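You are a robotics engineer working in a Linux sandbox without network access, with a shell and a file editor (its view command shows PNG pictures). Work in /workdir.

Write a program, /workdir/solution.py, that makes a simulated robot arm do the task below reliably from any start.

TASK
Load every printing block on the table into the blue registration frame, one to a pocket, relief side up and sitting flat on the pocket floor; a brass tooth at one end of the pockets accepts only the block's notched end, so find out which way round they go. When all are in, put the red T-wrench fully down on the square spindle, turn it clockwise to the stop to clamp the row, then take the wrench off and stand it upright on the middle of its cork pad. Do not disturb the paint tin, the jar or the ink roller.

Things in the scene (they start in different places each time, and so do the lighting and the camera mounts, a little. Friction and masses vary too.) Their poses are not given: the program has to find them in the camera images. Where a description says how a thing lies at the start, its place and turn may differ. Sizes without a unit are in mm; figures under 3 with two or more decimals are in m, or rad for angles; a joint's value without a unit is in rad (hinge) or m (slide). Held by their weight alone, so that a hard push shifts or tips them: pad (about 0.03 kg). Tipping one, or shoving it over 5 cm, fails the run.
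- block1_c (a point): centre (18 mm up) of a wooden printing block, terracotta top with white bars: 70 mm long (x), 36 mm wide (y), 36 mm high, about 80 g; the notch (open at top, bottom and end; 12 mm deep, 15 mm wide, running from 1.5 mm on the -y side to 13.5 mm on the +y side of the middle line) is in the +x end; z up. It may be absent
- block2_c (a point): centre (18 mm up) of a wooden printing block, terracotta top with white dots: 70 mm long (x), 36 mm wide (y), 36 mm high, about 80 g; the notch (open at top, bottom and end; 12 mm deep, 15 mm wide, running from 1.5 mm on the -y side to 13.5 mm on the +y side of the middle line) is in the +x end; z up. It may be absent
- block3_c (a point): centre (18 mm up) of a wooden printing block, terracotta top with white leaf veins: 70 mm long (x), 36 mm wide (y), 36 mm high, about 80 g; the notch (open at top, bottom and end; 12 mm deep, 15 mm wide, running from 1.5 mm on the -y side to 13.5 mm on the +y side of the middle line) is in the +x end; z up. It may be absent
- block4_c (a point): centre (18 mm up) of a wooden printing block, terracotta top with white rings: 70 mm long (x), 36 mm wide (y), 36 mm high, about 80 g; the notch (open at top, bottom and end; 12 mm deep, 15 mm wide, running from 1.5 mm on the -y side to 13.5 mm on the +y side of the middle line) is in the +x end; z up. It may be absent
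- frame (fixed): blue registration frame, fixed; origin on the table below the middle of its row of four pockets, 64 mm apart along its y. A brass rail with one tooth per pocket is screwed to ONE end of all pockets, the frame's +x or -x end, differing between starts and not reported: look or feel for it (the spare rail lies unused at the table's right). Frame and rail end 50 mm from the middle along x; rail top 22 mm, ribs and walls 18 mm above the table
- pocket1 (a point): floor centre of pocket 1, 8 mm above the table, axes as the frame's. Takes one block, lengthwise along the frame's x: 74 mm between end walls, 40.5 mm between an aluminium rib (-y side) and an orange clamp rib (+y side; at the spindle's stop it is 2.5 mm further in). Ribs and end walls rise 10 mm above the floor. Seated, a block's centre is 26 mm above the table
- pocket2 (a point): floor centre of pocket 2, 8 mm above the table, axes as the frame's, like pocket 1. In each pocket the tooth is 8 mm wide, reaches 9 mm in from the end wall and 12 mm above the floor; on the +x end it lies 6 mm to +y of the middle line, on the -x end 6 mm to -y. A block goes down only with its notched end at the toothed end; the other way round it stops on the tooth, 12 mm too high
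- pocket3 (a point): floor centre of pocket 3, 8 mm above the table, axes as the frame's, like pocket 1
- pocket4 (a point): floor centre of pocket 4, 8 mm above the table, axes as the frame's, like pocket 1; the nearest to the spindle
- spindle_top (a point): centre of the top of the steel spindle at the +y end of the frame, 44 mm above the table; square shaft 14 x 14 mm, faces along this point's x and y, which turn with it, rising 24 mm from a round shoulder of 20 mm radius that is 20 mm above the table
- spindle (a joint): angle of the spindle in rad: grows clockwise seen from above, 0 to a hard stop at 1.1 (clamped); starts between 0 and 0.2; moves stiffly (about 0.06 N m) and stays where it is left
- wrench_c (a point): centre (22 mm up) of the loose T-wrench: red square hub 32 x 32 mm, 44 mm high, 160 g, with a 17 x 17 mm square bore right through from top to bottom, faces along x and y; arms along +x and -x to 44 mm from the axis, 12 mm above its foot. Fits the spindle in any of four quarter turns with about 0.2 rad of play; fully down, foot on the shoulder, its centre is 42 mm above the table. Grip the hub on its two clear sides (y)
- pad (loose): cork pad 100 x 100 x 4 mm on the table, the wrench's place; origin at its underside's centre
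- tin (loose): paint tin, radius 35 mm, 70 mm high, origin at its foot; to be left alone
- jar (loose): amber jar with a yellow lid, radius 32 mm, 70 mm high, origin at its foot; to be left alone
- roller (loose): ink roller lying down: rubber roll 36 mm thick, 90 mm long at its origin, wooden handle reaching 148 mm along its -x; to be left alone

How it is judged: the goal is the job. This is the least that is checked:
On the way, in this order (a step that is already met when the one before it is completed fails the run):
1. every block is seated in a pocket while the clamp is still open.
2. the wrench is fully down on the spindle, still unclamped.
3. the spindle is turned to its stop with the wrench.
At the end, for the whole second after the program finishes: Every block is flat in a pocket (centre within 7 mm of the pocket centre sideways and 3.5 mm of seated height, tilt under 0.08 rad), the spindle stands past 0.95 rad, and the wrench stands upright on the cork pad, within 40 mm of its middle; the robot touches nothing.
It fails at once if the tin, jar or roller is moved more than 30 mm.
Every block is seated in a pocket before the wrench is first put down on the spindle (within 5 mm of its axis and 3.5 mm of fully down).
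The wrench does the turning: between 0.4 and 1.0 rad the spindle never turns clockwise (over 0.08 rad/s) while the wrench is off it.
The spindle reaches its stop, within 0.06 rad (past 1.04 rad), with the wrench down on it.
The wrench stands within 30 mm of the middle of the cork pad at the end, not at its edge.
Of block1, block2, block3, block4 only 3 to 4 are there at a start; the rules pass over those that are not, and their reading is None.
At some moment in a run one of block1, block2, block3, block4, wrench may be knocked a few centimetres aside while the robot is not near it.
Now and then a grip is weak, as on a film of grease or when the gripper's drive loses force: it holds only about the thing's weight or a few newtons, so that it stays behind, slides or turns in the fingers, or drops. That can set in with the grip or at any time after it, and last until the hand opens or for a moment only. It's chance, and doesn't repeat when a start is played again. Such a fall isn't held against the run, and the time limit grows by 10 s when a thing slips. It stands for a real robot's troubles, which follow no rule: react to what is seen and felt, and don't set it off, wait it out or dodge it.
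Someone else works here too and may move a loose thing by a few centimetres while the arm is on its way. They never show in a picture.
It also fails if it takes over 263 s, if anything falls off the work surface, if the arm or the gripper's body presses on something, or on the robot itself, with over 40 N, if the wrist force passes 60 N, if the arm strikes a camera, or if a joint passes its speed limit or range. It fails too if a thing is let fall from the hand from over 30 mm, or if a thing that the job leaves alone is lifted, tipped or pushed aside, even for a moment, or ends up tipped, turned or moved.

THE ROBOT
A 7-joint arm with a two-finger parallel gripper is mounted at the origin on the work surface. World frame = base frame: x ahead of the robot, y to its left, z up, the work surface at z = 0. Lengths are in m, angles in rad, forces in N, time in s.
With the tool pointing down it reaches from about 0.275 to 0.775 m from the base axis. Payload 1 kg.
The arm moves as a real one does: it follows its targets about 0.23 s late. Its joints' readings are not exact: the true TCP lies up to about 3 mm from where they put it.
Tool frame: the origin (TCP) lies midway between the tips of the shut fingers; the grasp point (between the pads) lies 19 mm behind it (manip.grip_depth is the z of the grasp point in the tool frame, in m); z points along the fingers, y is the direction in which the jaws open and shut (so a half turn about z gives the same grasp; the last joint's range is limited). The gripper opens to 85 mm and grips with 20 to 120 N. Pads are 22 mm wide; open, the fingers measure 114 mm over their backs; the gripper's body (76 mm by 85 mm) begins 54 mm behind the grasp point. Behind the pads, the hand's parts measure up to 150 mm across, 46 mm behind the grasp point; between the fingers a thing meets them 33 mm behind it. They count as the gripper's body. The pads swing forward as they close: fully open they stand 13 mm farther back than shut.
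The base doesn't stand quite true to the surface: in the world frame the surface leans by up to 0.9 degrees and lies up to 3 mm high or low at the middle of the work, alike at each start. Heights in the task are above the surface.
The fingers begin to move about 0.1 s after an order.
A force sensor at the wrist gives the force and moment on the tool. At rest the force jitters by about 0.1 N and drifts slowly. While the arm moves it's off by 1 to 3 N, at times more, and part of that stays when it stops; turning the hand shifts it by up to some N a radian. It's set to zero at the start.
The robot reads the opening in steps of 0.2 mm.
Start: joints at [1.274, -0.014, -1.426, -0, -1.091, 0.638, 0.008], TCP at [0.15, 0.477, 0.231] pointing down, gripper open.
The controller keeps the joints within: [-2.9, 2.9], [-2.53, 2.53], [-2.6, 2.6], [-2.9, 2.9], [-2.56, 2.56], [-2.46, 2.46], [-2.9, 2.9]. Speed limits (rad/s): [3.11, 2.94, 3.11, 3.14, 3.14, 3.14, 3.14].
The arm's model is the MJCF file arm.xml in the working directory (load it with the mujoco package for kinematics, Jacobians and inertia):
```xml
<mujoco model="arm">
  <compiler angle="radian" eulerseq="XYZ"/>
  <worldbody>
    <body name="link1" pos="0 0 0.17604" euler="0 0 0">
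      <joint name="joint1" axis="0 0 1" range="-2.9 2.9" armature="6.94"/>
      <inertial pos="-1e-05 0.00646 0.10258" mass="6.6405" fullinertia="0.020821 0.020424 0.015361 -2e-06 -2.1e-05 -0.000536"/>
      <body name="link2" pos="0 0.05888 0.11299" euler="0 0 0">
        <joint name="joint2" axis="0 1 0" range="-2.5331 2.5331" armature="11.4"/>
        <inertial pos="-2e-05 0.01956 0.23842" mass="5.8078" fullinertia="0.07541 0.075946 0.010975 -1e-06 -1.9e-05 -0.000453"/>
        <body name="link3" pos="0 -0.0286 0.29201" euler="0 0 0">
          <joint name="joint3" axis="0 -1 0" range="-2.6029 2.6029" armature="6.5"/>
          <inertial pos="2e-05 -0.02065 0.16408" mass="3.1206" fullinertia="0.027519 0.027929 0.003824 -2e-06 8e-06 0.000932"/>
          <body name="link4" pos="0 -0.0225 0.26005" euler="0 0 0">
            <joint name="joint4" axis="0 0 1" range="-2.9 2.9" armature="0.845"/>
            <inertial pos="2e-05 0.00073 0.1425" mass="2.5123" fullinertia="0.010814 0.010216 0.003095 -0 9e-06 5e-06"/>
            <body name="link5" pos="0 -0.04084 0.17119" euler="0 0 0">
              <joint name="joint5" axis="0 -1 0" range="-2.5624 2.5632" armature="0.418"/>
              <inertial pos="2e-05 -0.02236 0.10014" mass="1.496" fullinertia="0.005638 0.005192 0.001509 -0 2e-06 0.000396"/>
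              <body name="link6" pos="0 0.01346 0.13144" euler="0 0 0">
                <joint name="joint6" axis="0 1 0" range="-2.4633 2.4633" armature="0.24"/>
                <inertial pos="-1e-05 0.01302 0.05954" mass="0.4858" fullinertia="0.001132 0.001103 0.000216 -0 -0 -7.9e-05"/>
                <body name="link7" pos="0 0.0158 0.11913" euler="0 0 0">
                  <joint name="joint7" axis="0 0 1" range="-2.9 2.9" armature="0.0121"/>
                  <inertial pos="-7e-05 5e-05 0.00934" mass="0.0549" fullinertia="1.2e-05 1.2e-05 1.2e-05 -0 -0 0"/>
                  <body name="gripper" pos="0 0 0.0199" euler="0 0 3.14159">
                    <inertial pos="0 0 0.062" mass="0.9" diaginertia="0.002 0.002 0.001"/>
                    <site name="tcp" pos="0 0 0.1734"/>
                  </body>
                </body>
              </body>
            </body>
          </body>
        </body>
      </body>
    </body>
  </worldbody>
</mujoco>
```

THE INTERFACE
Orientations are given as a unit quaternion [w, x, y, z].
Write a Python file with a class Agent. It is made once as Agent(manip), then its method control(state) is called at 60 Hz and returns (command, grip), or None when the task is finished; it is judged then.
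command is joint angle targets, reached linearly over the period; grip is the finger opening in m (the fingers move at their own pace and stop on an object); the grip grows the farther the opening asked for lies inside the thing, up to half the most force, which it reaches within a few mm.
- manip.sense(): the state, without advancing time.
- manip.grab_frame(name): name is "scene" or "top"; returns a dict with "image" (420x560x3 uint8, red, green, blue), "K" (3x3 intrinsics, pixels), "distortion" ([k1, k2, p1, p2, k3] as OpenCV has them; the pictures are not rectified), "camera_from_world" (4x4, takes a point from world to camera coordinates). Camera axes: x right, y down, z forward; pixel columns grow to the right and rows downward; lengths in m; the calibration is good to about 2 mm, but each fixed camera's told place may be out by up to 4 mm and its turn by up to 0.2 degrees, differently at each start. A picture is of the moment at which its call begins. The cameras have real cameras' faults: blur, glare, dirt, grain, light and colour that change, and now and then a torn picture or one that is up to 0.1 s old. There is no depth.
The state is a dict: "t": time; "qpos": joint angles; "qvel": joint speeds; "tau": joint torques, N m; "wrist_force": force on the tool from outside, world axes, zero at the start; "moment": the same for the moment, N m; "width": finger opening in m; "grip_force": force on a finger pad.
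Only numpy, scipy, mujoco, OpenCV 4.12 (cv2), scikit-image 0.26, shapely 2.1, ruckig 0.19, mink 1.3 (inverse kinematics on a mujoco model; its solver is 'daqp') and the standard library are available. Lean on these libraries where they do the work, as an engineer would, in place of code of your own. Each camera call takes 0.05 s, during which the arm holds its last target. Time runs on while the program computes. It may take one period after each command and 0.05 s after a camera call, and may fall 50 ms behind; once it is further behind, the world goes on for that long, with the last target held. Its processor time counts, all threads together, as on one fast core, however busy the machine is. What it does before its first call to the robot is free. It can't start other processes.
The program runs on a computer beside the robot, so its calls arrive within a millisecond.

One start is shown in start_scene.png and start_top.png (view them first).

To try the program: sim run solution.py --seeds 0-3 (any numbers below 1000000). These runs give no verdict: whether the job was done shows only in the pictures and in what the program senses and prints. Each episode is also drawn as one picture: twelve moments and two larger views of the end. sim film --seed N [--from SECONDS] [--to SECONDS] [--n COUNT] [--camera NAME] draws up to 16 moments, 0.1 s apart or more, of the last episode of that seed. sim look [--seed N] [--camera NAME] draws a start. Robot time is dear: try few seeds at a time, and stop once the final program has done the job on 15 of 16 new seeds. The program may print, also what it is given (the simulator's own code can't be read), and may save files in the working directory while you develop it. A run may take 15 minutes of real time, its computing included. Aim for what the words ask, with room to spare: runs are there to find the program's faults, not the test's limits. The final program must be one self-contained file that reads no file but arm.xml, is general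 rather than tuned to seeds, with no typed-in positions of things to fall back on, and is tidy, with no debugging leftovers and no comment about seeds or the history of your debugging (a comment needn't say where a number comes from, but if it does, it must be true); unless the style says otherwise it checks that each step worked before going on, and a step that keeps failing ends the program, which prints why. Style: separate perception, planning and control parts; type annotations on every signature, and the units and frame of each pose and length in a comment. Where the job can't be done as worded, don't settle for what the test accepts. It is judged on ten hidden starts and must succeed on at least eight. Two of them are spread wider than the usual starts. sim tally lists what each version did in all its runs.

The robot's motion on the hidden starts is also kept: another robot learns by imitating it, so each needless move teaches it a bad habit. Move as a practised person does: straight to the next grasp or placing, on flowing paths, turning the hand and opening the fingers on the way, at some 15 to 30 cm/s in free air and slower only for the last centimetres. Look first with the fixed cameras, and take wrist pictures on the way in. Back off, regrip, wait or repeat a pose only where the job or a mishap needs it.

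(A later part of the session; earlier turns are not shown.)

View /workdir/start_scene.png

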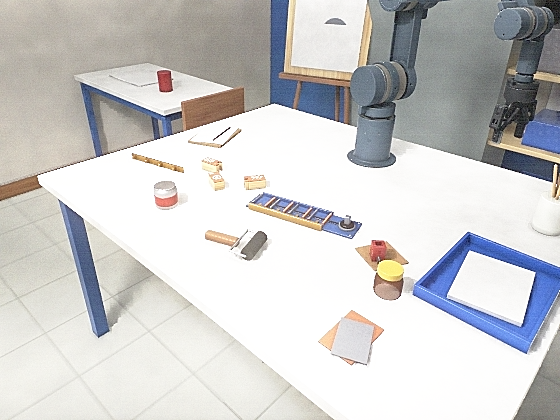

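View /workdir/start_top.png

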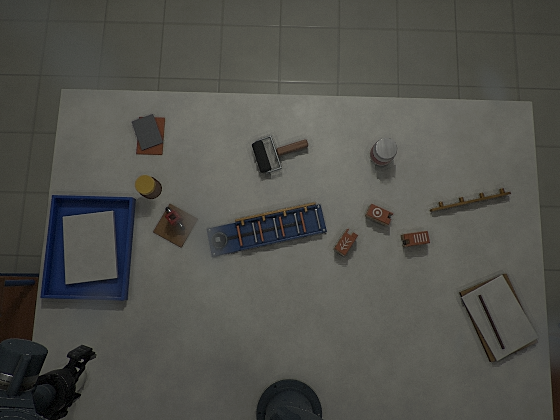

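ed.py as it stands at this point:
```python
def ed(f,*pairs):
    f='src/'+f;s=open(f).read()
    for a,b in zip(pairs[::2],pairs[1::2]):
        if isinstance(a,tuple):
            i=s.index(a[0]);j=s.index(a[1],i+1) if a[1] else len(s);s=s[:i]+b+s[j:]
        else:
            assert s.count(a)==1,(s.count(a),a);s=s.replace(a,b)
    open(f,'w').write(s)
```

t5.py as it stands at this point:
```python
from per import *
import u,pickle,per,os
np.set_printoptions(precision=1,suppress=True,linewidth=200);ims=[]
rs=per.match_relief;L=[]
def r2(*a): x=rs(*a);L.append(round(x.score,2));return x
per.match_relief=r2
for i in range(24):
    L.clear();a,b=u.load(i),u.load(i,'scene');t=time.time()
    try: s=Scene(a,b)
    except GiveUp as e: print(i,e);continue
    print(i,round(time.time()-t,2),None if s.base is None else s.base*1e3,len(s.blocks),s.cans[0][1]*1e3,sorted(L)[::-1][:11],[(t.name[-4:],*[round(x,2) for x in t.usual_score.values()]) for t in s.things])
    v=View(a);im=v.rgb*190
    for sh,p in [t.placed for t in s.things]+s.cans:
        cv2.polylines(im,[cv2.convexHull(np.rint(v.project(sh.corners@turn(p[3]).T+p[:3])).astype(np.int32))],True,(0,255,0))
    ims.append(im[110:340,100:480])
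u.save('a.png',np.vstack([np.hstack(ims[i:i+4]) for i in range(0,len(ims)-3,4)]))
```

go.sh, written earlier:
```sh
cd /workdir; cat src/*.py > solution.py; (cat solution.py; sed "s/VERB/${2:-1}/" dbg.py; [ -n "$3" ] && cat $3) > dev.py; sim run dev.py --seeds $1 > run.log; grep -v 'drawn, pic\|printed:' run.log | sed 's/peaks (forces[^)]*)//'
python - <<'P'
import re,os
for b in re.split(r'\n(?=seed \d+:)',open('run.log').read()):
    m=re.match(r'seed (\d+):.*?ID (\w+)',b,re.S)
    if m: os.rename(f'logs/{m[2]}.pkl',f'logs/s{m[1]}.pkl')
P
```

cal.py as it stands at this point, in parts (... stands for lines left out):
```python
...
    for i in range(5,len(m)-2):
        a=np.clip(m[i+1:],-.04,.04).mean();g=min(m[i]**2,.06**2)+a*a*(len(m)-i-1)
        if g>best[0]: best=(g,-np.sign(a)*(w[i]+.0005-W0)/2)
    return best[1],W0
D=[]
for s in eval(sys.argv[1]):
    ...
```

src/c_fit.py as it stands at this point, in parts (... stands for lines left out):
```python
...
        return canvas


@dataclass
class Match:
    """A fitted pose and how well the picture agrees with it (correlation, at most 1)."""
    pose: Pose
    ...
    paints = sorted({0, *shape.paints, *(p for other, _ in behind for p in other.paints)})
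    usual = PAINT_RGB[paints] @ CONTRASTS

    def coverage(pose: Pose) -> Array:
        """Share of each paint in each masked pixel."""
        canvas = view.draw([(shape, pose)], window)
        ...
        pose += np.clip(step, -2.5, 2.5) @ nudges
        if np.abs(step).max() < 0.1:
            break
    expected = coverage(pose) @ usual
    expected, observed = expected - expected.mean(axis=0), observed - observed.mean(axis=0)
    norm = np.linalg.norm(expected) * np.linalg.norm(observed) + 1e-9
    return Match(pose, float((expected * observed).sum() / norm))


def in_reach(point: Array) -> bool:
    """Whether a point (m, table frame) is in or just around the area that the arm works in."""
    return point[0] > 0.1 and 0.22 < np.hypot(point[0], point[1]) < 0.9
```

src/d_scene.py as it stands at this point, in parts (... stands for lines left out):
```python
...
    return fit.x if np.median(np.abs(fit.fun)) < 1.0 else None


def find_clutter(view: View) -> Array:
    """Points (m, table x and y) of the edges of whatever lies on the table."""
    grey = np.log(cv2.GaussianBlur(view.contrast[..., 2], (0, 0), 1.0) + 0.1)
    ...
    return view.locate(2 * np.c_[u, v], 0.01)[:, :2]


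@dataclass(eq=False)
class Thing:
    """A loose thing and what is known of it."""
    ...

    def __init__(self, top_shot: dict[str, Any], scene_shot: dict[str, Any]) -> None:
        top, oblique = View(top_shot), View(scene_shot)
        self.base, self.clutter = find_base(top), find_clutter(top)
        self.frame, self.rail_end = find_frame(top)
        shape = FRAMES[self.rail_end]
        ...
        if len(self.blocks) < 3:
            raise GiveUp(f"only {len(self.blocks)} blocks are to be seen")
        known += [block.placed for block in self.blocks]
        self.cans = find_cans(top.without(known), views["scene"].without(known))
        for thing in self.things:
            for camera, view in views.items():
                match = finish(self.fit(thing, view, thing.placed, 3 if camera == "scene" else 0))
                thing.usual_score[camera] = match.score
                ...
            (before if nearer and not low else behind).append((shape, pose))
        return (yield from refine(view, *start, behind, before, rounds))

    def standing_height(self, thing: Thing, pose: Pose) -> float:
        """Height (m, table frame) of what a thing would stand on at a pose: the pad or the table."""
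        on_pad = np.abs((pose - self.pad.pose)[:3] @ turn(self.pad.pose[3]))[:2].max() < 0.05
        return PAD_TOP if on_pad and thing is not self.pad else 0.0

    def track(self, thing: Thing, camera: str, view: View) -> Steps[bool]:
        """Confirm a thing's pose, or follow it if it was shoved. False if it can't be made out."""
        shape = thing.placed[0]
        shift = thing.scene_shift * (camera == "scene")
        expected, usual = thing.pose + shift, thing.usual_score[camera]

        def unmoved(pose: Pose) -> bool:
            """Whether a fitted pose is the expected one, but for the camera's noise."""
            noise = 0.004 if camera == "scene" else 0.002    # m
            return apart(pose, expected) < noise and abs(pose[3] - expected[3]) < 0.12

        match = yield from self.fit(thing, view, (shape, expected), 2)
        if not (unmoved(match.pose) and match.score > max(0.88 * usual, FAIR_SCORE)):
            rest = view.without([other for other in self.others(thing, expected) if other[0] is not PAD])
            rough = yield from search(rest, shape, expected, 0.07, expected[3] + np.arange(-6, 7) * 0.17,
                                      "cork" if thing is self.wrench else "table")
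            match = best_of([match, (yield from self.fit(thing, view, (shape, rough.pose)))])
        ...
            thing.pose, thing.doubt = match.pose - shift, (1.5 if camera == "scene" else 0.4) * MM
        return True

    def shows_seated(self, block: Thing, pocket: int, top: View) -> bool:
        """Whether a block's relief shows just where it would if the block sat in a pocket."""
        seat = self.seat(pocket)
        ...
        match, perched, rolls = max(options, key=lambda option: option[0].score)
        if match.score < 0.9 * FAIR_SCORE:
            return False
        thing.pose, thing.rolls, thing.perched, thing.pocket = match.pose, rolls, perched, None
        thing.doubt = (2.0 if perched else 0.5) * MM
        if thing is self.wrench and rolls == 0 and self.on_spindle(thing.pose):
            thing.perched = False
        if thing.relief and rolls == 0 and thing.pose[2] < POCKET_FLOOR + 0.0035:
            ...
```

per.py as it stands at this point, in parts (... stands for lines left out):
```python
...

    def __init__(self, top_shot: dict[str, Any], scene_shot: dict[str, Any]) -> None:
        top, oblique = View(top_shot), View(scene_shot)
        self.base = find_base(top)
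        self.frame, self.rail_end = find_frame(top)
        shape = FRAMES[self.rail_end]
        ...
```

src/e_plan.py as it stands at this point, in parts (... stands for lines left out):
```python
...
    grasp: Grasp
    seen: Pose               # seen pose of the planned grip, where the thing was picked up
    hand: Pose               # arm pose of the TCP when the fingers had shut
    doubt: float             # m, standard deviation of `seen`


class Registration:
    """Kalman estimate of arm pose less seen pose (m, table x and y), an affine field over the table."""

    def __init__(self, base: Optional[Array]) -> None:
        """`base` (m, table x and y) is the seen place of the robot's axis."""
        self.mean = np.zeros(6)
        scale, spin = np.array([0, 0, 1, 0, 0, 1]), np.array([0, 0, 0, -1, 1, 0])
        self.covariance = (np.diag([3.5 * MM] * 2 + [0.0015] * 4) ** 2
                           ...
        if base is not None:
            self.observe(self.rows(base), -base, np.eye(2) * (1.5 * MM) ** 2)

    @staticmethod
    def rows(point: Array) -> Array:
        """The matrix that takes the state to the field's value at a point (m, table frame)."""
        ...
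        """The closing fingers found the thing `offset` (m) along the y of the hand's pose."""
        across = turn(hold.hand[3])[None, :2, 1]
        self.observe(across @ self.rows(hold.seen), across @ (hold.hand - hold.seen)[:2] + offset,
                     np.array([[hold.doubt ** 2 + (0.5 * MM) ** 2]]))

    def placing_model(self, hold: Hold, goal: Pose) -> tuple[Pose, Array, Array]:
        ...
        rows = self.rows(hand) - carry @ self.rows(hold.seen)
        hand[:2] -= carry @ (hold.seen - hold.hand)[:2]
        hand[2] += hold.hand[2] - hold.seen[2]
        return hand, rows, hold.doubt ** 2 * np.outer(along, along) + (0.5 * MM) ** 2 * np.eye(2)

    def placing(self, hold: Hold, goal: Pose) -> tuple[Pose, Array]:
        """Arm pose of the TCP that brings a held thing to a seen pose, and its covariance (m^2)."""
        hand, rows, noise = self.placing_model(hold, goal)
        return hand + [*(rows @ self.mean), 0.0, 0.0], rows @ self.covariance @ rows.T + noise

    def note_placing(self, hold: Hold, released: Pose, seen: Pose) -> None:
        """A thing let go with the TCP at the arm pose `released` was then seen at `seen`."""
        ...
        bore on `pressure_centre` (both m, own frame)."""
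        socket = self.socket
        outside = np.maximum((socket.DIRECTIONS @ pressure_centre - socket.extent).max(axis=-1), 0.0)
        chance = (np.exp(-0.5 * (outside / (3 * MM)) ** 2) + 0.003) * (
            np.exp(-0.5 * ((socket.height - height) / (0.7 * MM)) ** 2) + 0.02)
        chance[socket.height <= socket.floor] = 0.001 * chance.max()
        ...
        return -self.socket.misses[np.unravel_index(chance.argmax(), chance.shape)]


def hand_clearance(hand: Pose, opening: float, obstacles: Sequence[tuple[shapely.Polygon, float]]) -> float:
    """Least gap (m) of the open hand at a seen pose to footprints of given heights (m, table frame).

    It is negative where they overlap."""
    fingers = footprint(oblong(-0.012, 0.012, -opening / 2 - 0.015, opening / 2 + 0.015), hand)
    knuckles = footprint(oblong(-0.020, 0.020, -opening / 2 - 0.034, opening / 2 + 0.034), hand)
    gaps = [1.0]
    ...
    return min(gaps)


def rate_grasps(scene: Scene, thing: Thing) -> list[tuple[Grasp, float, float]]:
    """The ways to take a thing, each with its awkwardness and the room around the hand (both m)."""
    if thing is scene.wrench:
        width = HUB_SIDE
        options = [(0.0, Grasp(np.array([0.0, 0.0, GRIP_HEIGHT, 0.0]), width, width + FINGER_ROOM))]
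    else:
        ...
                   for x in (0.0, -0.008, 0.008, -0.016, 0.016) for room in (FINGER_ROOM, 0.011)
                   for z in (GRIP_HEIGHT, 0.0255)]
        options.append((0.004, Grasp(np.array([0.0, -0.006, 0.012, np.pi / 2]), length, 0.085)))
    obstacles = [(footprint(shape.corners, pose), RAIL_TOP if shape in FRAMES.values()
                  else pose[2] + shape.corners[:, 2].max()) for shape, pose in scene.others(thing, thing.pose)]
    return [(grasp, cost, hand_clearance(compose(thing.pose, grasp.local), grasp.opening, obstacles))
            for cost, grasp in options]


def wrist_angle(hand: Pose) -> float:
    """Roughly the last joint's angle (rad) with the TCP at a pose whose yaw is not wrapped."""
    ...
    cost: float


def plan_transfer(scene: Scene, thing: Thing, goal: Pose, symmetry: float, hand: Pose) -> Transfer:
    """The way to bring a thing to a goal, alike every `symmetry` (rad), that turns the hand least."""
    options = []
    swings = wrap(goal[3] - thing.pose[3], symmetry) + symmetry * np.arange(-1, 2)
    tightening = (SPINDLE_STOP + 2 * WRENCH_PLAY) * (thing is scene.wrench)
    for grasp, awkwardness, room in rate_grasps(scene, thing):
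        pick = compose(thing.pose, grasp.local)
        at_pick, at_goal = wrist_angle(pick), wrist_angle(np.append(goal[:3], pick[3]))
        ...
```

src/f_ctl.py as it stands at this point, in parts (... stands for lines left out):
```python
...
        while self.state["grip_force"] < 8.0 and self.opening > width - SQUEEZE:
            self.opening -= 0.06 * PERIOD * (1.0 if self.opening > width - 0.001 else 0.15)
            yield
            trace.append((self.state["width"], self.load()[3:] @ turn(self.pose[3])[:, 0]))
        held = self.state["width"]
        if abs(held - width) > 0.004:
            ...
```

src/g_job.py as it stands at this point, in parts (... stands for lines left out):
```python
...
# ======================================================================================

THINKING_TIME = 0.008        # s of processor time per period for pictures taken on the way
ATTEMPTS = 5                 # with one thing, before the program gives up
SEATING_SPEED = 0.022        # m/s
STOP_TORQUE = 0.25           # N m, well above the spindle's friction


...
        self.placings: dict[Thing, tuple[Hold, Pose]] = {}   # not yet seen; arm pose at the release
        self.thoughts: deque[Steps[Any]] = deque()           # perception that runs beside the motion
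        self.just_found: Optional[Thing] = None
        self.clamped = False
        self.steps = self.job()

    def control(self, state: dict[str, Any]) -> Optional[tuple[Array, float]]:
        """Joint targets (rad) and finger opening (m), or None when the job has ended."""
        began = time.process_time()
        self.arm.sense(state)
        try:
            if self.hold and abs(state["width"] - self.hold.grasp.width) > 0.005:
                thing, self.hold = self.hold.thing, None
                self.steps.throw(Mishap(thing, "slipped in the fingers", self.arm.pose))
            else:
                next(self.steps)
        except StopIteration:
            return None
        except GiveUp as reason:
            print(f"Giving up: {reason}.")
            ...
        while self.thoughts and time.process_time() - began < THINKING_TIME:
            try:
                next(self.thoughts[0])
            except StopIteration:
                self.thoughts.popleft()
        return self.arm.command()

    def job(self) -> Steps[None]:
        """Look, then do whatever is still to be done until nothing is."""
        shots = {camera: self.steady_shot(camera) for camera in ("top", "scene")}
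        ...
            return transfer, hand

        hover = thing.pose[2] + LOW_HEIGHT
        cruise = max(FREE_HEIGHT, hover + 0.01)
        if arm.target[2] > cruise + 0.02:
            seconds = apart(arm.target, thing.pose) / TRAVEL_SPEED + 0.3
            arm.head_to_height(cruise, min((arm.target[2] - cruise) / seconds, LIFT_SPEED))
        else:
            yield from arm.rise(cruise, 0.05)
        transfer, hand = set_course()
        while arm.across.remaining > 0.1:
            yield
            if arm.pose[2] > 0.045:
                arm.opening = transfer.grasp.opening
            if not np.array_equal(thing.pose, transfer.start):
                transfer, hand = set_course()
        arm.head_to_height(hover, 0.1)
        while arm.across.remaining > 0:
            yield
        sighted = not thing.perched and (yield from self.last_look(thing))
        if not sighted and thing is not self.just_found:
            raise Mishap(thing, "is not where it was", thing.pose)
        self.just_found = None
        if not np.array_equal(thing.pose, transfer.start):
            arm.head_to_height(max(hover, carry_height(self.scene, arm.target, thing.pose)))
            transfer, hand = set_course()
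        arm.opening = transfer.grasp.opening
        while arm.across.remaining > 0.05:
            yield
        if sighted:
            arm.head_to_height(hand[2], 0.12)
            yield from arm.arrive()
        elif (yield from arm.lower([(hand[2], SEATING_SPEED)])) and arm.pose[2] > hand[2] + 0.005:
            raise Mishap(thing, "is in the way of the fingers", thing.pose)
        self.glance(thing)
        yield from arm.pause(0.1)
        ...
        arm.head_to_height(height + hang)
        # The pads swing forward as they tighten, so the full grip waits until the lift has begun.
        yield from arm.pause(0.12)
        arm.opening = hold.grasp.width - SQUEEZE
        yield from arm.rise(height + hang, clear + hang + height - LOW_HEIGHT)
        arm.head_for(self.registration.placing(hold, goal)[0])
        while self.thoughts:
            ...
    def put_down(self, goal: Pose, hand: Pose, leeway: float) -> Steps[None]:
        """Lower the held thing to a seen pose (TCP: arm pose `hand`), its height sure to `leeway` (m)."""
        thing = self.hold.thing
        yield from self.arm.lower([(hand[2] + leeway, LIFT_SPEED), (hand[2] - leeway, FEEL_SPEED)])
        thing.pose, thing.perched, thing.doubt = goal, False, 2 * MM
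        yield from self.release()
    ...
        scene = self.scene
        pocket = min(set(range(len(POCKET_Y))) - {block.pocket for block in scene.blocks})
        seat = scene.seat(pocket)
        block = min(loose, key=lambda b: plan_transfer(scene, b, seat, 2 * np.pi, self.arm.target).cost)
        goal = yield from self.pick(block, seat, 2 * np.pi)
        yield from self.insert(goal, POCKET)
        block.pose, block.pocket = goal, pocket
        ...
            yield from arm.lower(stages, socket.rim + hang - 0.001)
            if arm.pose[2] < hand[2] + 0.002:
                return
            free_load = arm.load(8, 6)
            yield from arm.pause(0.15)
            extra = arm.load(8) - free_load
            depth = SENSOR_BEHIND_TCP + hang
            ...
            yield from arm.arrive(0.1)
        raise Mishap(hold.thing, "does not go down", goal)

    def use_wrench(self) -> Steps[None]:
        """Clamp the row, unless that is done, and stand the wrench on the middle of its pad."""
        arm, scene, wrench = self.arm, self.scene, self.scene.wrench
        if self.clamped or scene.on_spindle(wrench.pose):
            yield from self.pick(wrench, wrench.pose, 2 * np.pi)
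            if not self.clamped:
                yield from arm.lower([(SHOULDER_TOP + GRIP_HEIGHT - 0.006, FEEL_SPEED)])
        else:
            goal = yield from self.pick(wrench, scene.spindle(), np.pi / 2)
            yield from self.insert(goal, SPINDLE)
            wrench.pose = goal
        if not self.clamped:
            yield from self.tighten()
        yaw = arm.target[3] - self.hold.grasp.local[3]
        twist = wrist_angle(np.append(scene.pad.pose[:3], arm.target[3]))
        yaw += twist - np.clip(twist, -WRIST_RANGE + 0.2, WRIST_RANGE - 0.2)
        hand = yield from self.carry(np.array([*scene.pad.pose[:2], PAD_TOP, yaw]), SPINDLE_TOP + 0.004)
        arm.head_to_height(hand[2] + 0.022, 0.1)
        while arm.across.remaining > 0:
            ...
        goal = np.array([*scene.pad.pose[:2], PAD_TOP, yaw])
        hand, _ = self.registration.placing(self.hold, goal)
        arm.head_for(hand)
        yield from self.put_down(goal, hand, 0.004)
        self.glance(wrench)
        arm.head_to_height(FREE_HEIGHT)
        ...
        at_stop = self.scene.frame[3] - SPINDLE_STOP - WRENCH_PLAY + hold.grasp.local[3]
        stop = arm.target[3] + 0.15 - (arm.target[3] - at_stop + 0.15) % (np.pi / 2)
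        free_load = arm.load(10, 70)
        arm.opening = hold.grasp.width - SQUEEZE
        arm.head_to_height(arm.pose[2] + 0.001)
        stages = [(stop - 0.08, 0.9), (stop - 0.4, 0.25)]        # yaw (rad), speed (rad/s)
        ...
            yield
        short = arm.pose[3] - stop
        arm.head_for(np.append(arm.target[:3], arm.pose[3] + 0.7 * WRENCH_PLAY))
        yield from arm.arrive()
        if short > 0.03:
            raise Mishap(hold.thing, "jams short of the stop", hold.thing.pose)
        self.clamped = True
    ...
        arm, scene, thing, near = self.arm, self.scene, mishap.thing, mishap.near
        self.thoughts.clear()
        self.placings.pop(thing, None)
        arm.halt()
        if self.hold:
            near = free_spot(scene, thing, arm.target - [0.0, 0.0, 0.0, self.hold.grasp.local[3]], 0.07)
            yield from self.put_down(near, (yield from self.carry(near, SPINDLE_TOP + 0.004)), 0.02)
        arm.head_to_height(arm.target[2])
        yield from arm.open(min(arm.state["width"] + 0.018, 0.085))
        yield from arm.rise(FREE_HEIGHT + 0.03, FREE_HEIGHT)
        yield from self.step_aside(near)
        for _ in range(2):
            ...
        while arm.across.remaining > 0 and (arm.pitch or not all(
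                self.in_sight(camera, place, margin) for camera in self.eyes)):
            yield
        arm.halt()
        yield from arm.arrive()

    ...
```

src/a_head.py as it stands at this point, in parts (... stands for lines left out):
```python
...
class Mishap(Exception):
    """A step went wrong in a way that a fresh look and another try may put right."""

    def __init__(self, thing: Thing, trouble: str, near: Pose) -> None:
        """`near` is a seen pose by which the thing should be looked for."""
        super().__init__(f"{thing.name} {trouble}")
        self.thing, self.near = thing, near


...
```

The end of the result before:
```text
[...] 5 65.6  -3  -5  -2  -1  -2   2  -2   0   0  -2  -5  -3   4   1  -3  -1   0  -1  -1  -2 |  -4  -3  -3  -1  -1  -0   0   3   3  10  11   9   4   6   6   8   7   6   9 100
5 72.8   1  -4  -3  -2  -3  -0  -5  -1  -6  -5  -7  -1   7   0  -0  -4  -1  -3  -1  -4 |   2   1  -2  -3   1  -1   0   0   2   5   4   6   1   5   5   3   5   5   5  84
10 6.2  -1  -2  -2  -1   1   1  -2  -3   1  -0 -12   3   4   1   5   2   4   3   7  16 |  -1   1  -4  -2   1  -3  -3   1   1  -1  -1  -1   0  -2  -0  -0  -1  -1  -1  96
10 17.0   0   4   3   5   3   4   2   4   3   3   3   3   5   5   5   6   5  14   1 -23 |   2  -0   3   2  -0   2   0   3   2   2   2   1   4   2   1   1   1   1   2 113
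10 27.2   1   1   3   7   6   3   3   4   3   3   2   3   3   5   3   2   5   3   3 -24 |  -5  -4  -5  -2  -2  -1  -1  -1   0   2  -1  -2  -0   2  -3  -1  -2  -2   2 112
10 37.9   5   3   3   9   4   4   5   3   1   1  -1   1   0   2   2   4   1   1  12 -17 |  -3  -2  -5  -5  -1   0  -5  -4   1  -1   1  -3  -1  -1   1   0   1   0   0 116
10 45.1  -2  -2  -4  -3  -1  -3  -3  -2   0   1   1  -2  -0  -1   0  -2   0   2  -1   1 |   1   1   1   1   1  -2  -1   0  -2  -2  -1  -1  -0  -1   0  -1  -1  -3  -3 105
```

```bash
cd /workdir; python - <<'E'
s=open('cal.py').read();a=s.index('    k=w>W0');b=s.index('    return best')
s=s[:a]+'''    k=w>W0+.0002;w,m=w[k],m[k];sg=np.where(np.array([l['grip_force'] for l in W])[k]>.02,1,-1);best=(.035**2,0)
    for i in range(5,len(m)):
        d=m[i:]-np.median(m[i-4:i]);e=np.clip(d*sg[i:],-.04,.04);rest=e[1:6]
        g=min(d[0]**2,.06**2)+(rest.sum()**2/len(rest) if len(rest) else 0)
        if abs(d[0])>.015 and g>best[0]: best=(g,np.sign(e[1:].sum()+np.clip(d[0],-.03,.03)*(abs(d[0])>.045))*(w[i]+.0005-W0)/2);break
'''+s[b:]
open('cal.py','w').write(s)
E
OMP_NUM_THREADS=1 python cal.py "range(3,11)"; sim film --seed 3 --from 30 --to 50 --n 6 --camera scene
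```

```text
[0, 1, 2, 3, 4, 5] sig [1.85 0.53 0.84 1.86 0.45 0.76 0.46] 
 mean [ 0.19  2.    3.27 -4.81  4.54  2.99] 
 +- [0.66 0.66 0.46 0.85 0.74 0.56]
41.97085749793244
[0, 1, 2, 3, 4, 5, 9, 10] sig [1.87 0.7  0.8  1.82 0.14 0.71 0.38] 
 mean [ 0.99  2.06 -0.69 -4.07  4.35  2.9  -2.58 -0.14] 
 +- [0.68 0.68 0.88 0.83 1.01 0.55 0.48 0.45]
3 b0.0 b2.0 t-0.3 t-0.8 p-0.6 p0.6 t-1.4 p-0.2 p0.5 t0.3 p0.3 p0.1 t1.1 p-0.8 p-0.2 t1.5
4 b2.7 b-1.2 t0.7 p-0.0 p0.5 t0.5 p1.5 p0.3 t-0.0 p0.4 p0.4 t1.1 t-0.1 t-0.0 p0.3 p-0.4 t0.4
5 b0.6 b-2.2 t-0.5 p0.3 p0.5 t0.2 p0.1 p-0.0 t0.3 t0.1 t0.2 p-0.3 p-0.2 t1.3
6 b1.5 b2.4 t0.2 p1.0 p-0.8 t-0.6 p0.8 p-0.5 t0.2 p-0.3 p-0.2 t-0.3 p0.3 p-0.5 t0.2
7 b1.5 b2.4 t-0.9 p-0.7 p-0.3 t0.2 p-0.6 p0.2 t0.6 p0.2 p2.1 t-0.6 p-0.8 p-1.4 t0.5
8 b-0.5 b0.3 t-2.1 p0.2 p2.7 t0.8 p0.3 p0.3 t1.3 p0.2 p0.1 t0.1 p-0.0 p0.5 t-0.6
9 b-5.0 b-2.8 t-0.1 p-0.9 p-0.7 t-0.3 p0.1 p0.5 t-1.0 p0.3 p0.5 t1.1
10 b-0.8 b-0.9 t-1.6 p0.8 p0.1 t0.2 p0.5 p-0.2 t-0.8 p0.4 p-0.1 t0.5 p-0.3 p0.1 t0.3
29.676528905918378
[0, 1, 2, 3, 4, 5, 6, 7, 8, 9, 10] sig [1.87 0.69 0.85 1.86 0.16 0.69 0.36] 
 mean [ 1.04  1.98 -1.12 -4.09  6.08  3.01 -0.51  0.16  0.01 -2.8   0.63] 
 +- [0.68 0.68 1.48 0.85 1.47 0.6  0.26 0.09 0.26 0.7  0.64]
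27.02278808457018
picture: /workdir/pics/part_0_3.png
```

```bash
cd /workdir; python - <<'E'
import pickle,u,cv2,numpy as np
S=pickle.load(open('logs/s3.pkl','rb'))[1];ims=[]
for t,n,f in S:
    if 25<t<49 and(not ims or (t,n)!=last):
        last=t,n;c=u.proj(f,np.array([.47,.33,.02]));im=cv2.resize(cv2.getRectSubPix(f['image'],(120,90),tuple(map(float,c.round()))),None,fx=3,fy=3,interpolation=cv2.INTER_CUBIC);cv2.putText(im,f'{t:.1f}',(5,20),0,.6,(255,0,0));ims.append(im)
ims+=[ims[0]*0]*(-len(ims)%4);u.save('a.png',np.vstack([np.hstack(ims[i:i+4]) for i in range(0,len(ims),4)]))
E
```

View /workdir/a.png

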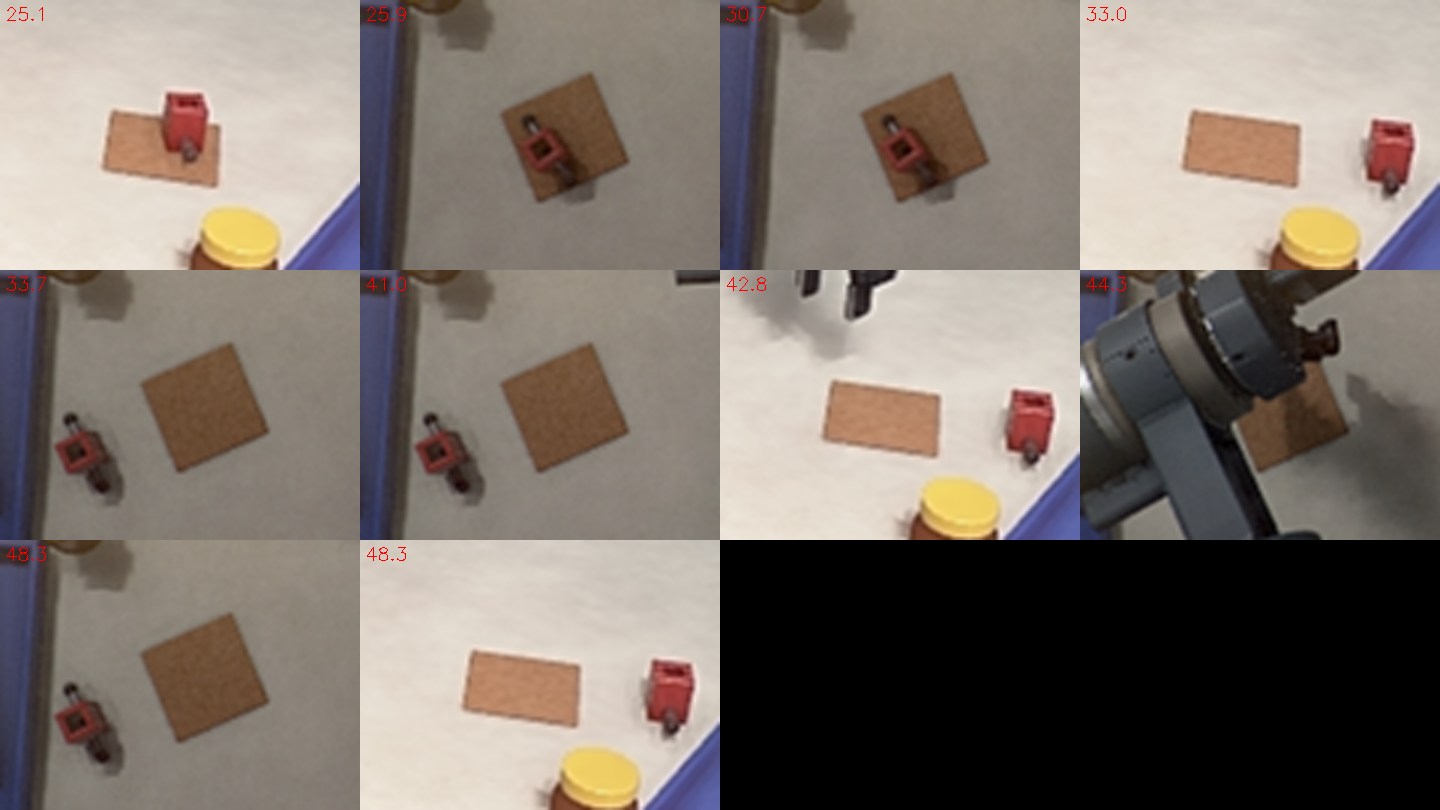

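```bash
cd /workdir; export OMP_NUM_THREADS=1; python - <<'E'
from ed import ed
ed('c_fit.py',('    expected = coverage(pose) @ usual','def in_reach'),'''    # The score leaves out what the things behind would explain on their own.
    bare = shares(backdrop) @ usual
    bare -= bare.mean(axis=0)
    pictures = []
    for picture in (coverage(pose) @ usual, observed):
        picture = picture - picture.mean(axis=0)
        picture -= bare * (picture * bare).sum() / ((bare ** 2).sum() + 1e-6)
        pictures.append(picture / (np.linalg.norm(picture) + 1e-9))
    return Match(pose, float((pictures[0] * pictures[1]).sum()))


''',('    def coverage','    nudges ='),'''    def shares(canvas: Array) -> Array:
        """Share of each paint of a drawing in each masked pixel."""
        return np.stack([shrink(cv2.compare(canvas, p, cv2.CMP_EQ))[mask] for p in paints], 1) / 255

    def coverage(pose: Pose) -> Array:
        """The same with the thing drawn at a pose."""
        canvas = view.draw([(shape, pose)], window)
        return shares(cv2.copyTo(canvas, canvas, backdrop.copy()))

''')
ed('d_scene.py',('def find_clutter','@dataclass(eq'),'''def find_clutter(view: View, known: Sequence[Placed]) -> Array:
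    """Points (m, table x and y) of whatever else is coloured: the tray, the spare rail and the like."""
    colour = cv2.blur(view.contrast, (2, 2))[::2, ::2]
    v, u = np.nonzero(np.hypot(colour[..., 0], colour[..., 1]) > 0.25 * colour[..., 2] + 0.03)
    points = view.locate(2 * np.c_[u, v], 0.015)[:, :2]
    explained = shapely.union_all([footprint(shape.corners, pose).buffer(0.02) for shape, pose in known])
    return points[~shapely.contains_xy(explained, points)]


''','self.base, self.clutter = find_base(top), find_clutter(top)','self.base = find_base(top)','''.without(known))
''','''.without(known))
        self.clutter = find_clutter(top, known + self.cans)
''',('    def standing_height','    def track'),'''    def standing_height(self, thing: Thing, pose: Pose) -> float:
        """Height (m, table frame) of what a thing stands on at a seen pose: spindle, pad or table."""
        if thing is self.wrench and self.on_spindle(pose):
            return SHOULDER_TOP
        on_pad = np.abs((pose - self.pad.pose)[:3] @ turn(self.pad.pose[3]))[:2].max() < 0.05
        return PAD_TOP if on_pad and thing is not self.pad else 0.0

    def leans_on_pad(self, thing: Thing) -> bool:
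        """Whether a thing stands on the table with one side up on the edge of the pad."""
        shape, pose = thing.placed
        sole = footprint(shape.corners[shape.corners[:, 2] < MM], pose).buffer(-MM)
        return thing is not self.pad and pose[2] < MM and sole.intersects(footprint(PAD.corners, self.pad.pose))

''',('            rough = yield from search(rest','    def shows_seated'),'''            yaws = expected[3] + np.arange(-7, 8) * (0.1 if thing is self.pad else 0.21)
            for ground in ("cork", "table") if thing is self.wrench else ("table",):
                rough = yield from search(rest, shape, expected, 0.12, yaws, ground)
                other = yield from self.fit(thing, view, (shape, rough.pose))
                if other.score > max(0.75 * usual, match.score + 0.02):
                    match = other
        if match.score < (0.4 if unmoved(match.pose) else max(0.75 * usual, FAIR_SCORE)):
            return False
        doubt = (1.5 if camera == "scene" else 0.4) * MM
        if not unmoved(match.pose) or (doubt < thing.doubt and match.score > 0.6):
            z = self.standing_height(thing, match.pose - shift)
            match.pose[:3] = *view.locate(view.project(match.pose[None, :3]), z)[0, :2], z
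            thing.pose, thing.doubt = match.pose - shift, doubt
            thing.perched = self.leans_on_pad(thing)
        return True

''','match.pose, rolls, perched, None\n','match.pose, rolls, perched, None\n        thing.perched |= self.leans_on_pad(thing)\n')
ed('e_plan.py',('        self.mean = np.zeros(6)','    @staticmethod'),'''        self.mean = np.array(USUAL_FIELD)
        scale, spin = np.array([0, 0, 1, 0, 0, 1]), np.array([0, 0, 0, -1, 1, 0])
        self.covariance = (np.diag([3 * MM] * 2 + [0.0012] * 4) ** 2
                           + 0.0015 ** 2 * np.outer(scale, scale) + 0.0025 ** 2 * np.outer(spin, spin))
        if base is not None:
            self.observe(self.rows(base), np.subtract(USUAL_BASE_BIAS, base), np.eye(2) * (0.8 * MM) ** 2)

''','\n\n@dataclass\nclass Grasp','''# Hand-eye calibration of this arm, fitted to touches and pictures; each run refines it.
# Shift (m, table x and y) and the four slopes of Registration's field:
USUAL_FIELD = (0.0010, 0.0020, -0.0007, -0.0041, 0.0043, 0.0029)
USUAL_BASE_BIAS = (0.0026, 0.0)      # m, table x and y: what that field makes of the robot's axis


@dataclass
class Grasp''','hold.doubt ** 2 + (0.5 * MM) ** 2]]','hold.doubt ** 2 + (0.65 * MM) ** 2]]','outside / (3 * MM)','outside / (5 * MM)',
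('    fingers = footprint','def rate_grasps'),'''    inner, outer = grasp.width / 2, grasp.opening / 2
    fingers, knuckles = (
        shapely.MultiPolygon([footprint(side * oblong(-half, half, inner, outer + thick), hand) for side in (-1, 1)])
        for half, thick in ((0.012, 0.015), (0.020, 0.034)))
    gaps = [1.0]
    for outline, top in obstacles:
        if top > hand[2] - 0.003:
            part = knuckles if top > hand[2] + 0.035 else fingers
            gaps.append(part.distance(outline) - part.intersection(outline).area ** 0.5)
    return min(gaps)


''','hand: Pose, opening: float, obst','hand: Pose, grasp: Grasp, obst','grasp.local), grasp.opening, obstacles','grasp.local), grasp, obstacles',
('    if thing is scene.wrench:\n        width','    obstacles ='),'''    if thing is scene.wrench and thing.rolls:
        grips = [(0.0, [0.0, 0.0, 0.012, 0.0], HUB_HEIGHT)]       # awkwardness, TCP in own frame, width
    elif thing is scene.wrench:
        grips = [(0.0, [0.0, 0.0, GRIP_HEIGHT, 0.0], HUB_SIDE), (0.003, [0.0, 0.0, 0.025, np.pi / 2], HUB_SIDE)]
    else:
        grips = [(0.15 * abs(x) + 0.3 * (z - GRIP_HEIGHT), [x, 0.0, z, 0.0], BLOCK_SIZE[1])
                 for x in (0.0, -0.008, 0.008, -0.016, 0.016) for z in (GRIP_HEIGHT, 0.0255)]
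        grips.append((0.004, [0.0, -0.005 * (thing.rolls == 0), 0.012, np.pi / 2], BLOCK_SIZE[0]))
    options = [(cost + 0.3 * (FINGER_ROOM - room), Grasp(np.array(tcp), width, min(width + room, 0.085)))
               for cost, tcp, width in grips for room in (FINGER_ROOM, 0.011)]
''','scene.others(thing, thing.pose)]\n','''scene.others(thing, thing.pose)]
    clutter = scene.clutter[np.linalg.norm(scene.clutter - thing.pose[:2], axis=1) < 0.08]
    if len(clutter):
        obstacles.append((shapely.multipoints(clutter), 0.03))
''','Sequence[tuple[shapely.Polygon, float]]','Sequence[tuple[shapely.Geometry, float]]',
'goal: Pose, symmetry: float, hand: Pose) -> Transfer','goal: Pose, symmetry: float, hand: Pose) -> Transfer','* (thing is scene.wrench)\n','* (thing is scene.wrench and scene.on_spindle(goal))\n')
ed('f_ctl.py',('            trace.append(','    def open'),'''            if self.state["width"] > width + 0.0002:
                moment = self.load()[3:] @ turn(self.pose[3])[:, 0]
                trace.append((self.state["width"], moment, self.state["grip_force"]))
        if abs(self.state["width"] - width) > 0.004:
            return None
        widths, moments, pad_forces = np.reshape(trace, (-1, 3)).T
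        for i in range(8, len(trace)):
            push = moments[i:] - np.median(moments[i - 4:i])
            # A light thing is nudged along in taps, and between taps the moment has the opposite sign.
            after = np.clip(push * np.where(pad_forces[i:] > 0.02, 1, -1), -0.04, 0.04)[1:]
            strength = np.hypot(push[0], after[:5].sum() / np.sqrt(np.clip(len(after), 1, 5)))
            if abs(push[0]) > 0.015 and strength > 0.035:
                side = np.sign(after.sum() + 0.03 * np.sign(push[0]) * (abs(push[0]) > 0.045))
                return float(side * (widths[i] + 0.0005 - width) / 2)
        return 0.0

''')
ed('g_job.py','ATTEMPTS = 5 ','ATTEMPTS = 8 ','STOP_TORQUE =','WEAK_GRIP = 22.0             # N on a pad, against about 60 N in a sound grip\nSTOP_TORQUE =',
'        self.clamped = False\n','        self.clamped = False\n        self.carrying = False\n        self.weak_periods = 0\n',
('            if self.hold and abs(state','        except StopIteration:\n            return None'),'''            mishap = self.grip_trouble(state)
            if mishap:
                self.steps.throw(mishap)
            else:
                next(self.steps)
''','    def job(self)','''    def grip_trouble(self, state: dict[str, Any]) -> Optional[Mishap]:
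        """What the fingers tell of a held thing that is lost, or is being carried in a failing grip."""
        hold = self.hold
        weak = hold and self.carrying and state["grip_force"] < WEAK_GRIP
        self.weak_periods = self.weak_periods + 1 if weak else 0
        if hold and abs(state["width"] - hold.grasp.width) > 0.005:
            self.hold = None
            return Mishap(hold.thing, "slipped out of the fingers", self.arm.pose, hold)
        if self.weak_periods >= 3 and not hold.loosened:
            hold.loosened = True
            return Mishap(hold.thing, "is loose in the fingers", self.arm.pose, hold)
        return None

    def job(self)''',
'''        cruise = max(FREE_HEIGHT, hover + 0.01)
''','''        cruise = max(FREE_HEIGHT * (apart(arm.target, thing.pose) > 0.02), hover + 0.02)
''','''        transfer, hand = set_course()
        while arm.across.remaining > 0.1:
''','''        transfer, hand = set_course()
        while arm.across.remaining > 0.1 or arm.pose[2] < hover + 0.008:
''','''        sighted = not thing.perched and (yield from self.last_look(thing))
        if not sighted and thing is not self.just_found:
''','''        sighted = not thing.perched and (yield from self.last_look(thing))
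        if (not sighted or thing.perched) and thing is not self.just_found:
''','''        arm.opening = transfer.grasp.opening
        while arm.across.remaining > 0.05:''','''        if transfer.room < -0.005 and not thing.perched:
            raise Mishap(thing, "leaves no room for the fingers", thing.pose)
        arm.opening = transfer.grasp.opening
        while arm.across.remaining > 0.05:''',
'''        arm.opening = hold.grasp.width - SQUEEZE
        yield from arm.rise(''','''        arm.opening, self.carrying = hold.grasp.width - SQUEEZE, True
        yield from arm.rise(''','''            yield
        return hand
''','''            yield
        self.carrying = False
        return hand
''','''[(hand[2] + leeway, LIFT_SPEED), (hand[2] - leeway, FEEL_SPEED)])''','''[(hand[2] + max(leeway, 0.013) + 0.001, LIFT_SPEED),
                                   (hand[2] + leeway, SEATING_SPEED), (hand[2] - leeway - 0.003, FEEL_SPEED)])''','put_down(goal, hand, 0.004)','put_down(goal, hand, 0.003)',
('        block = min(loose','        goal = yield from self.pick(block'),'''        transfers = {block: plan_transfer(scene, block, seat, 2 * np.pi, self.arm.target) for block in loose}
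        block = min(loose, key=lambda candidate: transfers[candidate].cost)
        if transfers[block].room < min(0.002, max(room for _, _, room in rate_grasps(scene, block))):
            # The only grasp with room would take the wrist past its limit at the pocket.
            yield from self.stand_up(block)
            return
''','''            free_load = arm.load(8, 6)
''','''            if arm.pose[2] < socket.rim + hang - 0.005:
                yield from self.regrip_seated(goal)
                return
            free_load = arm.load(8, 6)
''','    def use_wrench','''    def regrip_seated(self, goal: Pose) -> Steps[None]:
        """Let a thing that is well in its socket, but stops short, settle at its seen pose; grip it anew."""
        arm, hold = self.arm, self.hold
        hold.thing.pose = goal
        yield from self.release()
        yield from arm.lower([(goal[2] + hold.grasp.local[2], SEATING_SPEED)])
        yield from self.grip(hold.thing, hold.grasp)
        self.hold.doubt = 3 * MM
        yield from arm.lower([(arm.pose[2] - 0.006, FEEL_SPEED)] if arm.load()[2] < TOUCH_FORCE
                             else [(arm.pose[2], FEEL_SPEED)])

    def use_wrench''',
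'''            if not self.clamped:
                yield from arm.lower([(SHOULDER_TOP + GRIP_HEIGHT - 0.006, FEEL_SPEED)])
''','''            if not self.clamped and wrench.pose[2] > SHOULDER_TOP + 0.002:
                yield from self.regrip_seated(at_height(wrench.pose, SHOULDER_TOP))
''','''        yield from arm.arrive()
        if short''','''        yield from arm.arrive()
        hold.thing.pose = np.append(hold.thing.pose[:3], arm.target[3] - hold.grasp.local[3])
        if short''',
('        arm.halt()\n        if self.hold:','        yield from arm.rise(FREE_HEIGHT + 0.03'),'''        self.carrying = False
        arm.halt()
        hold = mishap.hold or self.hold
        unmoved = hold is not None and apart(arm.pose, thing.pose) < 0.02 and not arm.pitch
        lift = arm.pose[2] - thing.pose[2] - hold.grasp.local[2] if hold else 0.0      # m
        if unmoved and lift < (0.006 if self.hold else 0.04):
            # It has stayed behind, and the next pick will look at it from just above.
            self.hold, thing.doubt = None, 2 * MM
            yield from arm.open(hold.grasp.opening)
            return
        if self.hold:
            near = free_spot(scene, thing, arm.target - [0.0, 0.0, 0.0, hold.grasp.local[3]], 0.07)
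            near[3] += wrist_excess(compose(near, hold.grasp.local))
            yield from self.put_down(near, (yield from self.carry(near, SPINDLE_TOP + 0.004)), 0.02)
        yield from arm.open(hold.grasp.opening if hold else min(arm.state["width"] + FINGER_ROOM, 0.085))
''',('        twist = wrist_angle','        hand = yield from self.carry(np'),'        yaw += wrist_excess(np.append(scene.pad.pose[:3], arm.target[3]))\n')
ed('g_job.py',('        yield from arm.lower([(arm.pose[2] - 0.006','    def use_wrench'),'''        if (arm.load() - arm.load(6, 12))[2] < TOUCH_FORCE:
            yield from arm.lower([(arm.pose[2] - 0.006, FEEL_SPEED)])

''')
ed('e_plan.py','    doubt: float             # m, standard deviation of `seen`\n','    doubt: float             # m, standard deviation of `seen`\n    loosened: bool = False   # the grip has been felt to fail\n','@dataclass\nclass Transfer','''def wrist_excess(hand: Pose) -> float:
    """The yaw (rad) to add to a pose of the TCP to bring the last joint well within its range."""
    angle = wrist_angle(hand)
    return float(angle - np.clip(angle, 0.2 - WRIST_RANGE, WRIST_RANGE - 0.2))


@dataclass
class Transfer''')
ed('a_head.py','near: Pose) -> None:\n        """`near` is a seen pose by which the thing should be looked for."""','near: Pose, hold: Optional[Hold] = None) -> None:\n        """`near` is a seen pose by which to look for the thing, `hold` the grip that failed."""','self.thing, self.near = thing, near','self.thing, self.near, self.hold = thing, near, hold')
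E
cat src/[abcd]_*.py > per.py; python t5.py | sed 's/\[ *[0-9]*\.[0-9]* -.*pad.//' | cut -c1-75; bash go.sh 3-5 0;  bash go.sh 11-15 0
```

```text
0 1.46 [5.  2.2] 4 , 0.79, 0.84), ('ench', 0.35, 0.69), ('ings', 0.86, 0.74
1 1.18 [-1.4  6.6] 4 , 0.88, 0.8), ('ench', 0.68, 0.73), ('ings', 0.88, 0.7
2 1.58 [6.  0.4] 3 , 0.88, 0.89), ('ench', 0.69, 0.74), ('ings', 0.82, 0.84
3 1.07 , 0.9, 0.9), ('ench', 0.65, 0.81), ('ings', 0.76, 0.8), ('leaf', 0.7
4 1.3 [-1.4  1. ] 4 , 0.93, 0.79), ('ench', 0.74, 0.54), ('leaf', 0.84, 0.8
5 1.6 [0.7 2. ] 3 , 0.87, 0.86), ('ench', 0.58, 0.72), ('dots', 0.8, 0.79),
6 1.3 [-0.1 -2.6] 4 , 0.87, 0.77), ('ench', 0.69, 0.61), ('dots', 0.83, 0.7
7 1.12 [-0.2 -2.5] 4 [ 705.  -271.7    0.    41. ] [0.97, 0.96, 0.95, 0.92,
8 1.08 , 0.92, 0.81), ('ench', 0.62, 0.77), ('ings', 0.79, 0.66), ('dots', 
9 1.39 [6.4 2.5] 3 , 0.85, 0.78), ('ench', 0.69, 0.79), ('ings', 0.82, 0.76
10 1.07 [2.  0.8] 4 , 0.85, 0.78), ('ench', 0.68, 0.83), ('bars', 0.87, 0.7
11 1.48 [-2.8 -1.4] 3 , 0.88, 0.8), ('ench', 0.78, 0.69), ('ings', 0.88, 0.
12 1.5 [2.5 4.1] 3 , 0.85, 0.79), ('ench', 0.75, 0.72), ('bars', 0.66, 0.7)
13 1.08 [3.4 0.8] 4 , 0.88, 0.85), ('ench', 0.66, 0.71), ('ings', 0.85, 0.7
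14 1.17 [-1.6  2.2] 4 , 0.86, 0.79), ('ench', 0.72, 0.75), ('ings', 0.81, 0
15 1.45 [0.2 2.2] 3 , 0.93, 0.81), ('ench', 0.68, 0.76), ('ings', 0.75, 0.7
16 1.71 [-0.6 -2.1] 3 [ 737.  -250.6    0.    39.7] [0.96, 0.9, 0.88, 0.63,
17 1.5 [-2.8  4. ] 4 [ 709.  -202.9    0.   -48.8] [0.96, 0.96, 0.88, 0.86,
18 1.18 [2.4 1.6] 4 , 0.87, 0.8), ('ench', 0.66, 0.72), ('leaf', 0.86, 0.79
19 1.13 [4.8 3. ] 4 , 0.89, 0.82), ('ench', 0.69, 0.79), ('dots', 0.83, 0.7
20 1.07 None 4 , 0.89, 0.83), ('ench', 0.69, 0.75), ('dots', 0.72, 0.71), (
21 1.82 [3.7 5.1] 3 , 0.83, 0.88), ('ench', 0.64, 0.78), ('dots', 0.86, 0.8
22 1.24 [-0.2 -0.4] 4 , 0.82, 0.9), ('ench', 0.61, 0.8), ('dots', 0.81, 0.8
23 1.42 , 0.88, 0.8), ('ench', 0.69, 0.74), ('dots', 0.81, 0.79), ('bars', 
seed 3: ran (51.58 s, 0.97 s of it while the program computed)
  : {'wrist_N': 29.39, 'joint_speed': 0.51}; upsets: ['block1 was moved 25 mm at 9.9 s', 'wrench knocked at 32.2 s']
    14.8  track the block with bars top True [-12.5  21.5   0.   -1.9]
    22.1  CONTACT at [-0.3  0. ] h 16.6 cop [-53.   11.3] next [ 2.4 -0. ]
    32.8  track the wrench top True [ -28.6   84.6   -4.  -128.1]
    35.0  track the wrench scene True [ -4.3  17.3   0.  -58.9]
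    39.3  CONTACT at [-0.6  0.2] h 44.3 cop [-4.9 -3. ] next [-2.4 -0. ]
    40.7  CONTACT at [-2.3 -0.8] h 44.4 cop [7.9 2.2] next [ 1.2 -1.2]
    50.2  track the wrench scene True [ 0.1  0.2  0.  49.5]
    Done: the blocks are seated and clamped, and the wrench is on its pad.
    50.2 ID ce8bdd reg [ 0.3  3.4 -2.5 -3.8  3.5  1. ]
seed 4: ran (55.7 s, 1.1 s of it while the program computed)
  : {'wrist_N': 46.17, 'joint_speed': 0.56}
    Trying again: the block with dots is loose in the fingers.
    13.6  MISHAP the block with dots is loose in the fingers [  447.3  -164.8    18.9 -2590.4]
    14.2  track the block with dots scene True [ 2.1  7.3  0.  26.6]
    19.1  CONTACT at [-0.1  0. ] h 17.8 cop [-32.8   5.2] next [ 3.6 -0. ]
    30.5  CONTACT at [-0.3  0. ] h 17.9 cop [34.6 -3.4] next [-3.2 -0. ]
    40.1  CONTACT at [-0.6 -0.2] h 16.5 cop [  5.8 -19.5] next [0.4 2.4]
    54.4  track the wrench scene True [ 1.2 -0.1  0.  12.5]
    Done: the blocks are seated and clamped, and the wrench is on its pad.
    54.4 ID d7dfd5 reg [ 3.3  1.5 -0.4 -5.5  6.3  3.6]
seed 5: ran (38.16 s, 1.34 s of it while the program computed)
  : {'wrist_N': 27.74, 'joint_speed': 0.6}
    36.8  track the wrench scene True [-0.5  0.6  0.  -8.1]
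    Done: the blocks are seated and clamped, and the wrench is on its pad.
    36.8 ID c43373 reg [ 2.   0.5  0.1 -5.7  6.1  3.7]
3 run
seed 11: ran (39.93 s, 1.42 s of it while the program computed)
  : {'wrist_N': 35.33, 'joint_speed': 0.63}; upsets: ['block4 knocked at 22.5 s']
    38.6  track the wrench scene True [ 0.1  0.6  0.  40.8]
    Done: the blocks are seated and clamped, and the wrench is on its pad.
    38.6 ID 56e389 reg [ 5.8  2.3 -0.5 -0.4  1.1  2.5]
seed 12: ran (24.92 s, 4.19 s of it while the program computed)
  : {'wrist_N': 23.7, 'joint_speed': 0.38}; upsets: ['block2 knocked at 18.5 s']
    Trying again: the block with dots is loose in the fingers.
    6.9  MISHAP the block with dots is loose in the fingers [ 516.5 -295.1   18.6 1060.1]
    7.4  track the block with dots scene True [ -4.3   3.4   0.  -11.8]
    Trying again: the block with dots is loose in the fingers.
    9.2  MISHAP the block with dots is loose in the fingers [ 512.8 -292.1   18.8 1048.3]
    9.6  track the block with dots scene True [ -3.1   1.3   0.  -12.3]
    Trying again: the block with dots is not in its pocket.
    16.7  MISHAP the block with dots is not in its pocket [ 556.3  -46.9   30.2 -704.7]
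    19.2  FOUND the block with dots False [ 619.9   43.4    8.  3229.3] 0 False 0
    21.9  FOUND the block with dots False [ 619.9   43.4    8.  3229.3] 0 False 0
    Giving up: the block with dots is not in its pocket, and cannot be found again.
    23.6 ID e4be75 reg [ 0.2 -1.6 -0.4 -5.2  5.6  3.1]
seed 13: ran (46.73 s, 0.76 s of it while the program computed)
  : {'wrist_N': 34.16, 'joint_speed': 0.59}; upsets: ['block1 was moved 32 mm at 3.5 s']
    5.3  track the block with bars top True [-17.4 -26.9   0.    5.7]
    45.4  track the wrench scene True [ 1.4  1.2  0.  15.5]
    Done: the blocks are seated and clamped, and the wrench is on its pad.
    45.4 ID d76c06 reg [-1.3  0.3 -1.8 -2.4  2.6  0.7]
seed 14: ran (46.43 s, 1.36 s of it while the program computed)
  : {'wrist_N': 39.16, 'joint_speed': 0.61}
    45.0  track the wrench scene True [ 0.2  0.2  0.  -9.6]
    Done: the blocks are seated and clamped, and the wrench is on its pad.
    45.1 ID d7a1fa reg [ 3.2 -1.5 -1.5 -2.2  2.4  2.5]
seed 15: ran (71.69 s, 3.99 s of it while the program computed)
  : {'wrist_N': 28.3, 'joint_speed': 0.64}; upsets: ['block4 knocked at 41.1 s']
    Trying again: the block with rings is loose in the fingers.
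    22.3  MISHAP the block with rings is loose in the fingers [ 544.9  130.4   79.  -341.2]
    26.1  FOUND the block with rings True [506.1 221.4  10.  -73.3] 0 True None
    Trying again: the block with rings is not in its pocket.
    42.1  MISHAP the block with rings is not in its pocket [ 358.5  258.9   34.4 -898.2]
    43.3  FOUND the block with rings True [ 591.9  191.    12.  6314.5] 0 True None
    70.3  track the wrench scene True [-0.5  0.1  0.   7.8]
    Done: the blocks are seated and clamped, and the wrench is on its pad.
    70.3 ID 11b644 reg [ 2.  -0.9 -0.7 -5.7  4.2  2.4]
5 run
```

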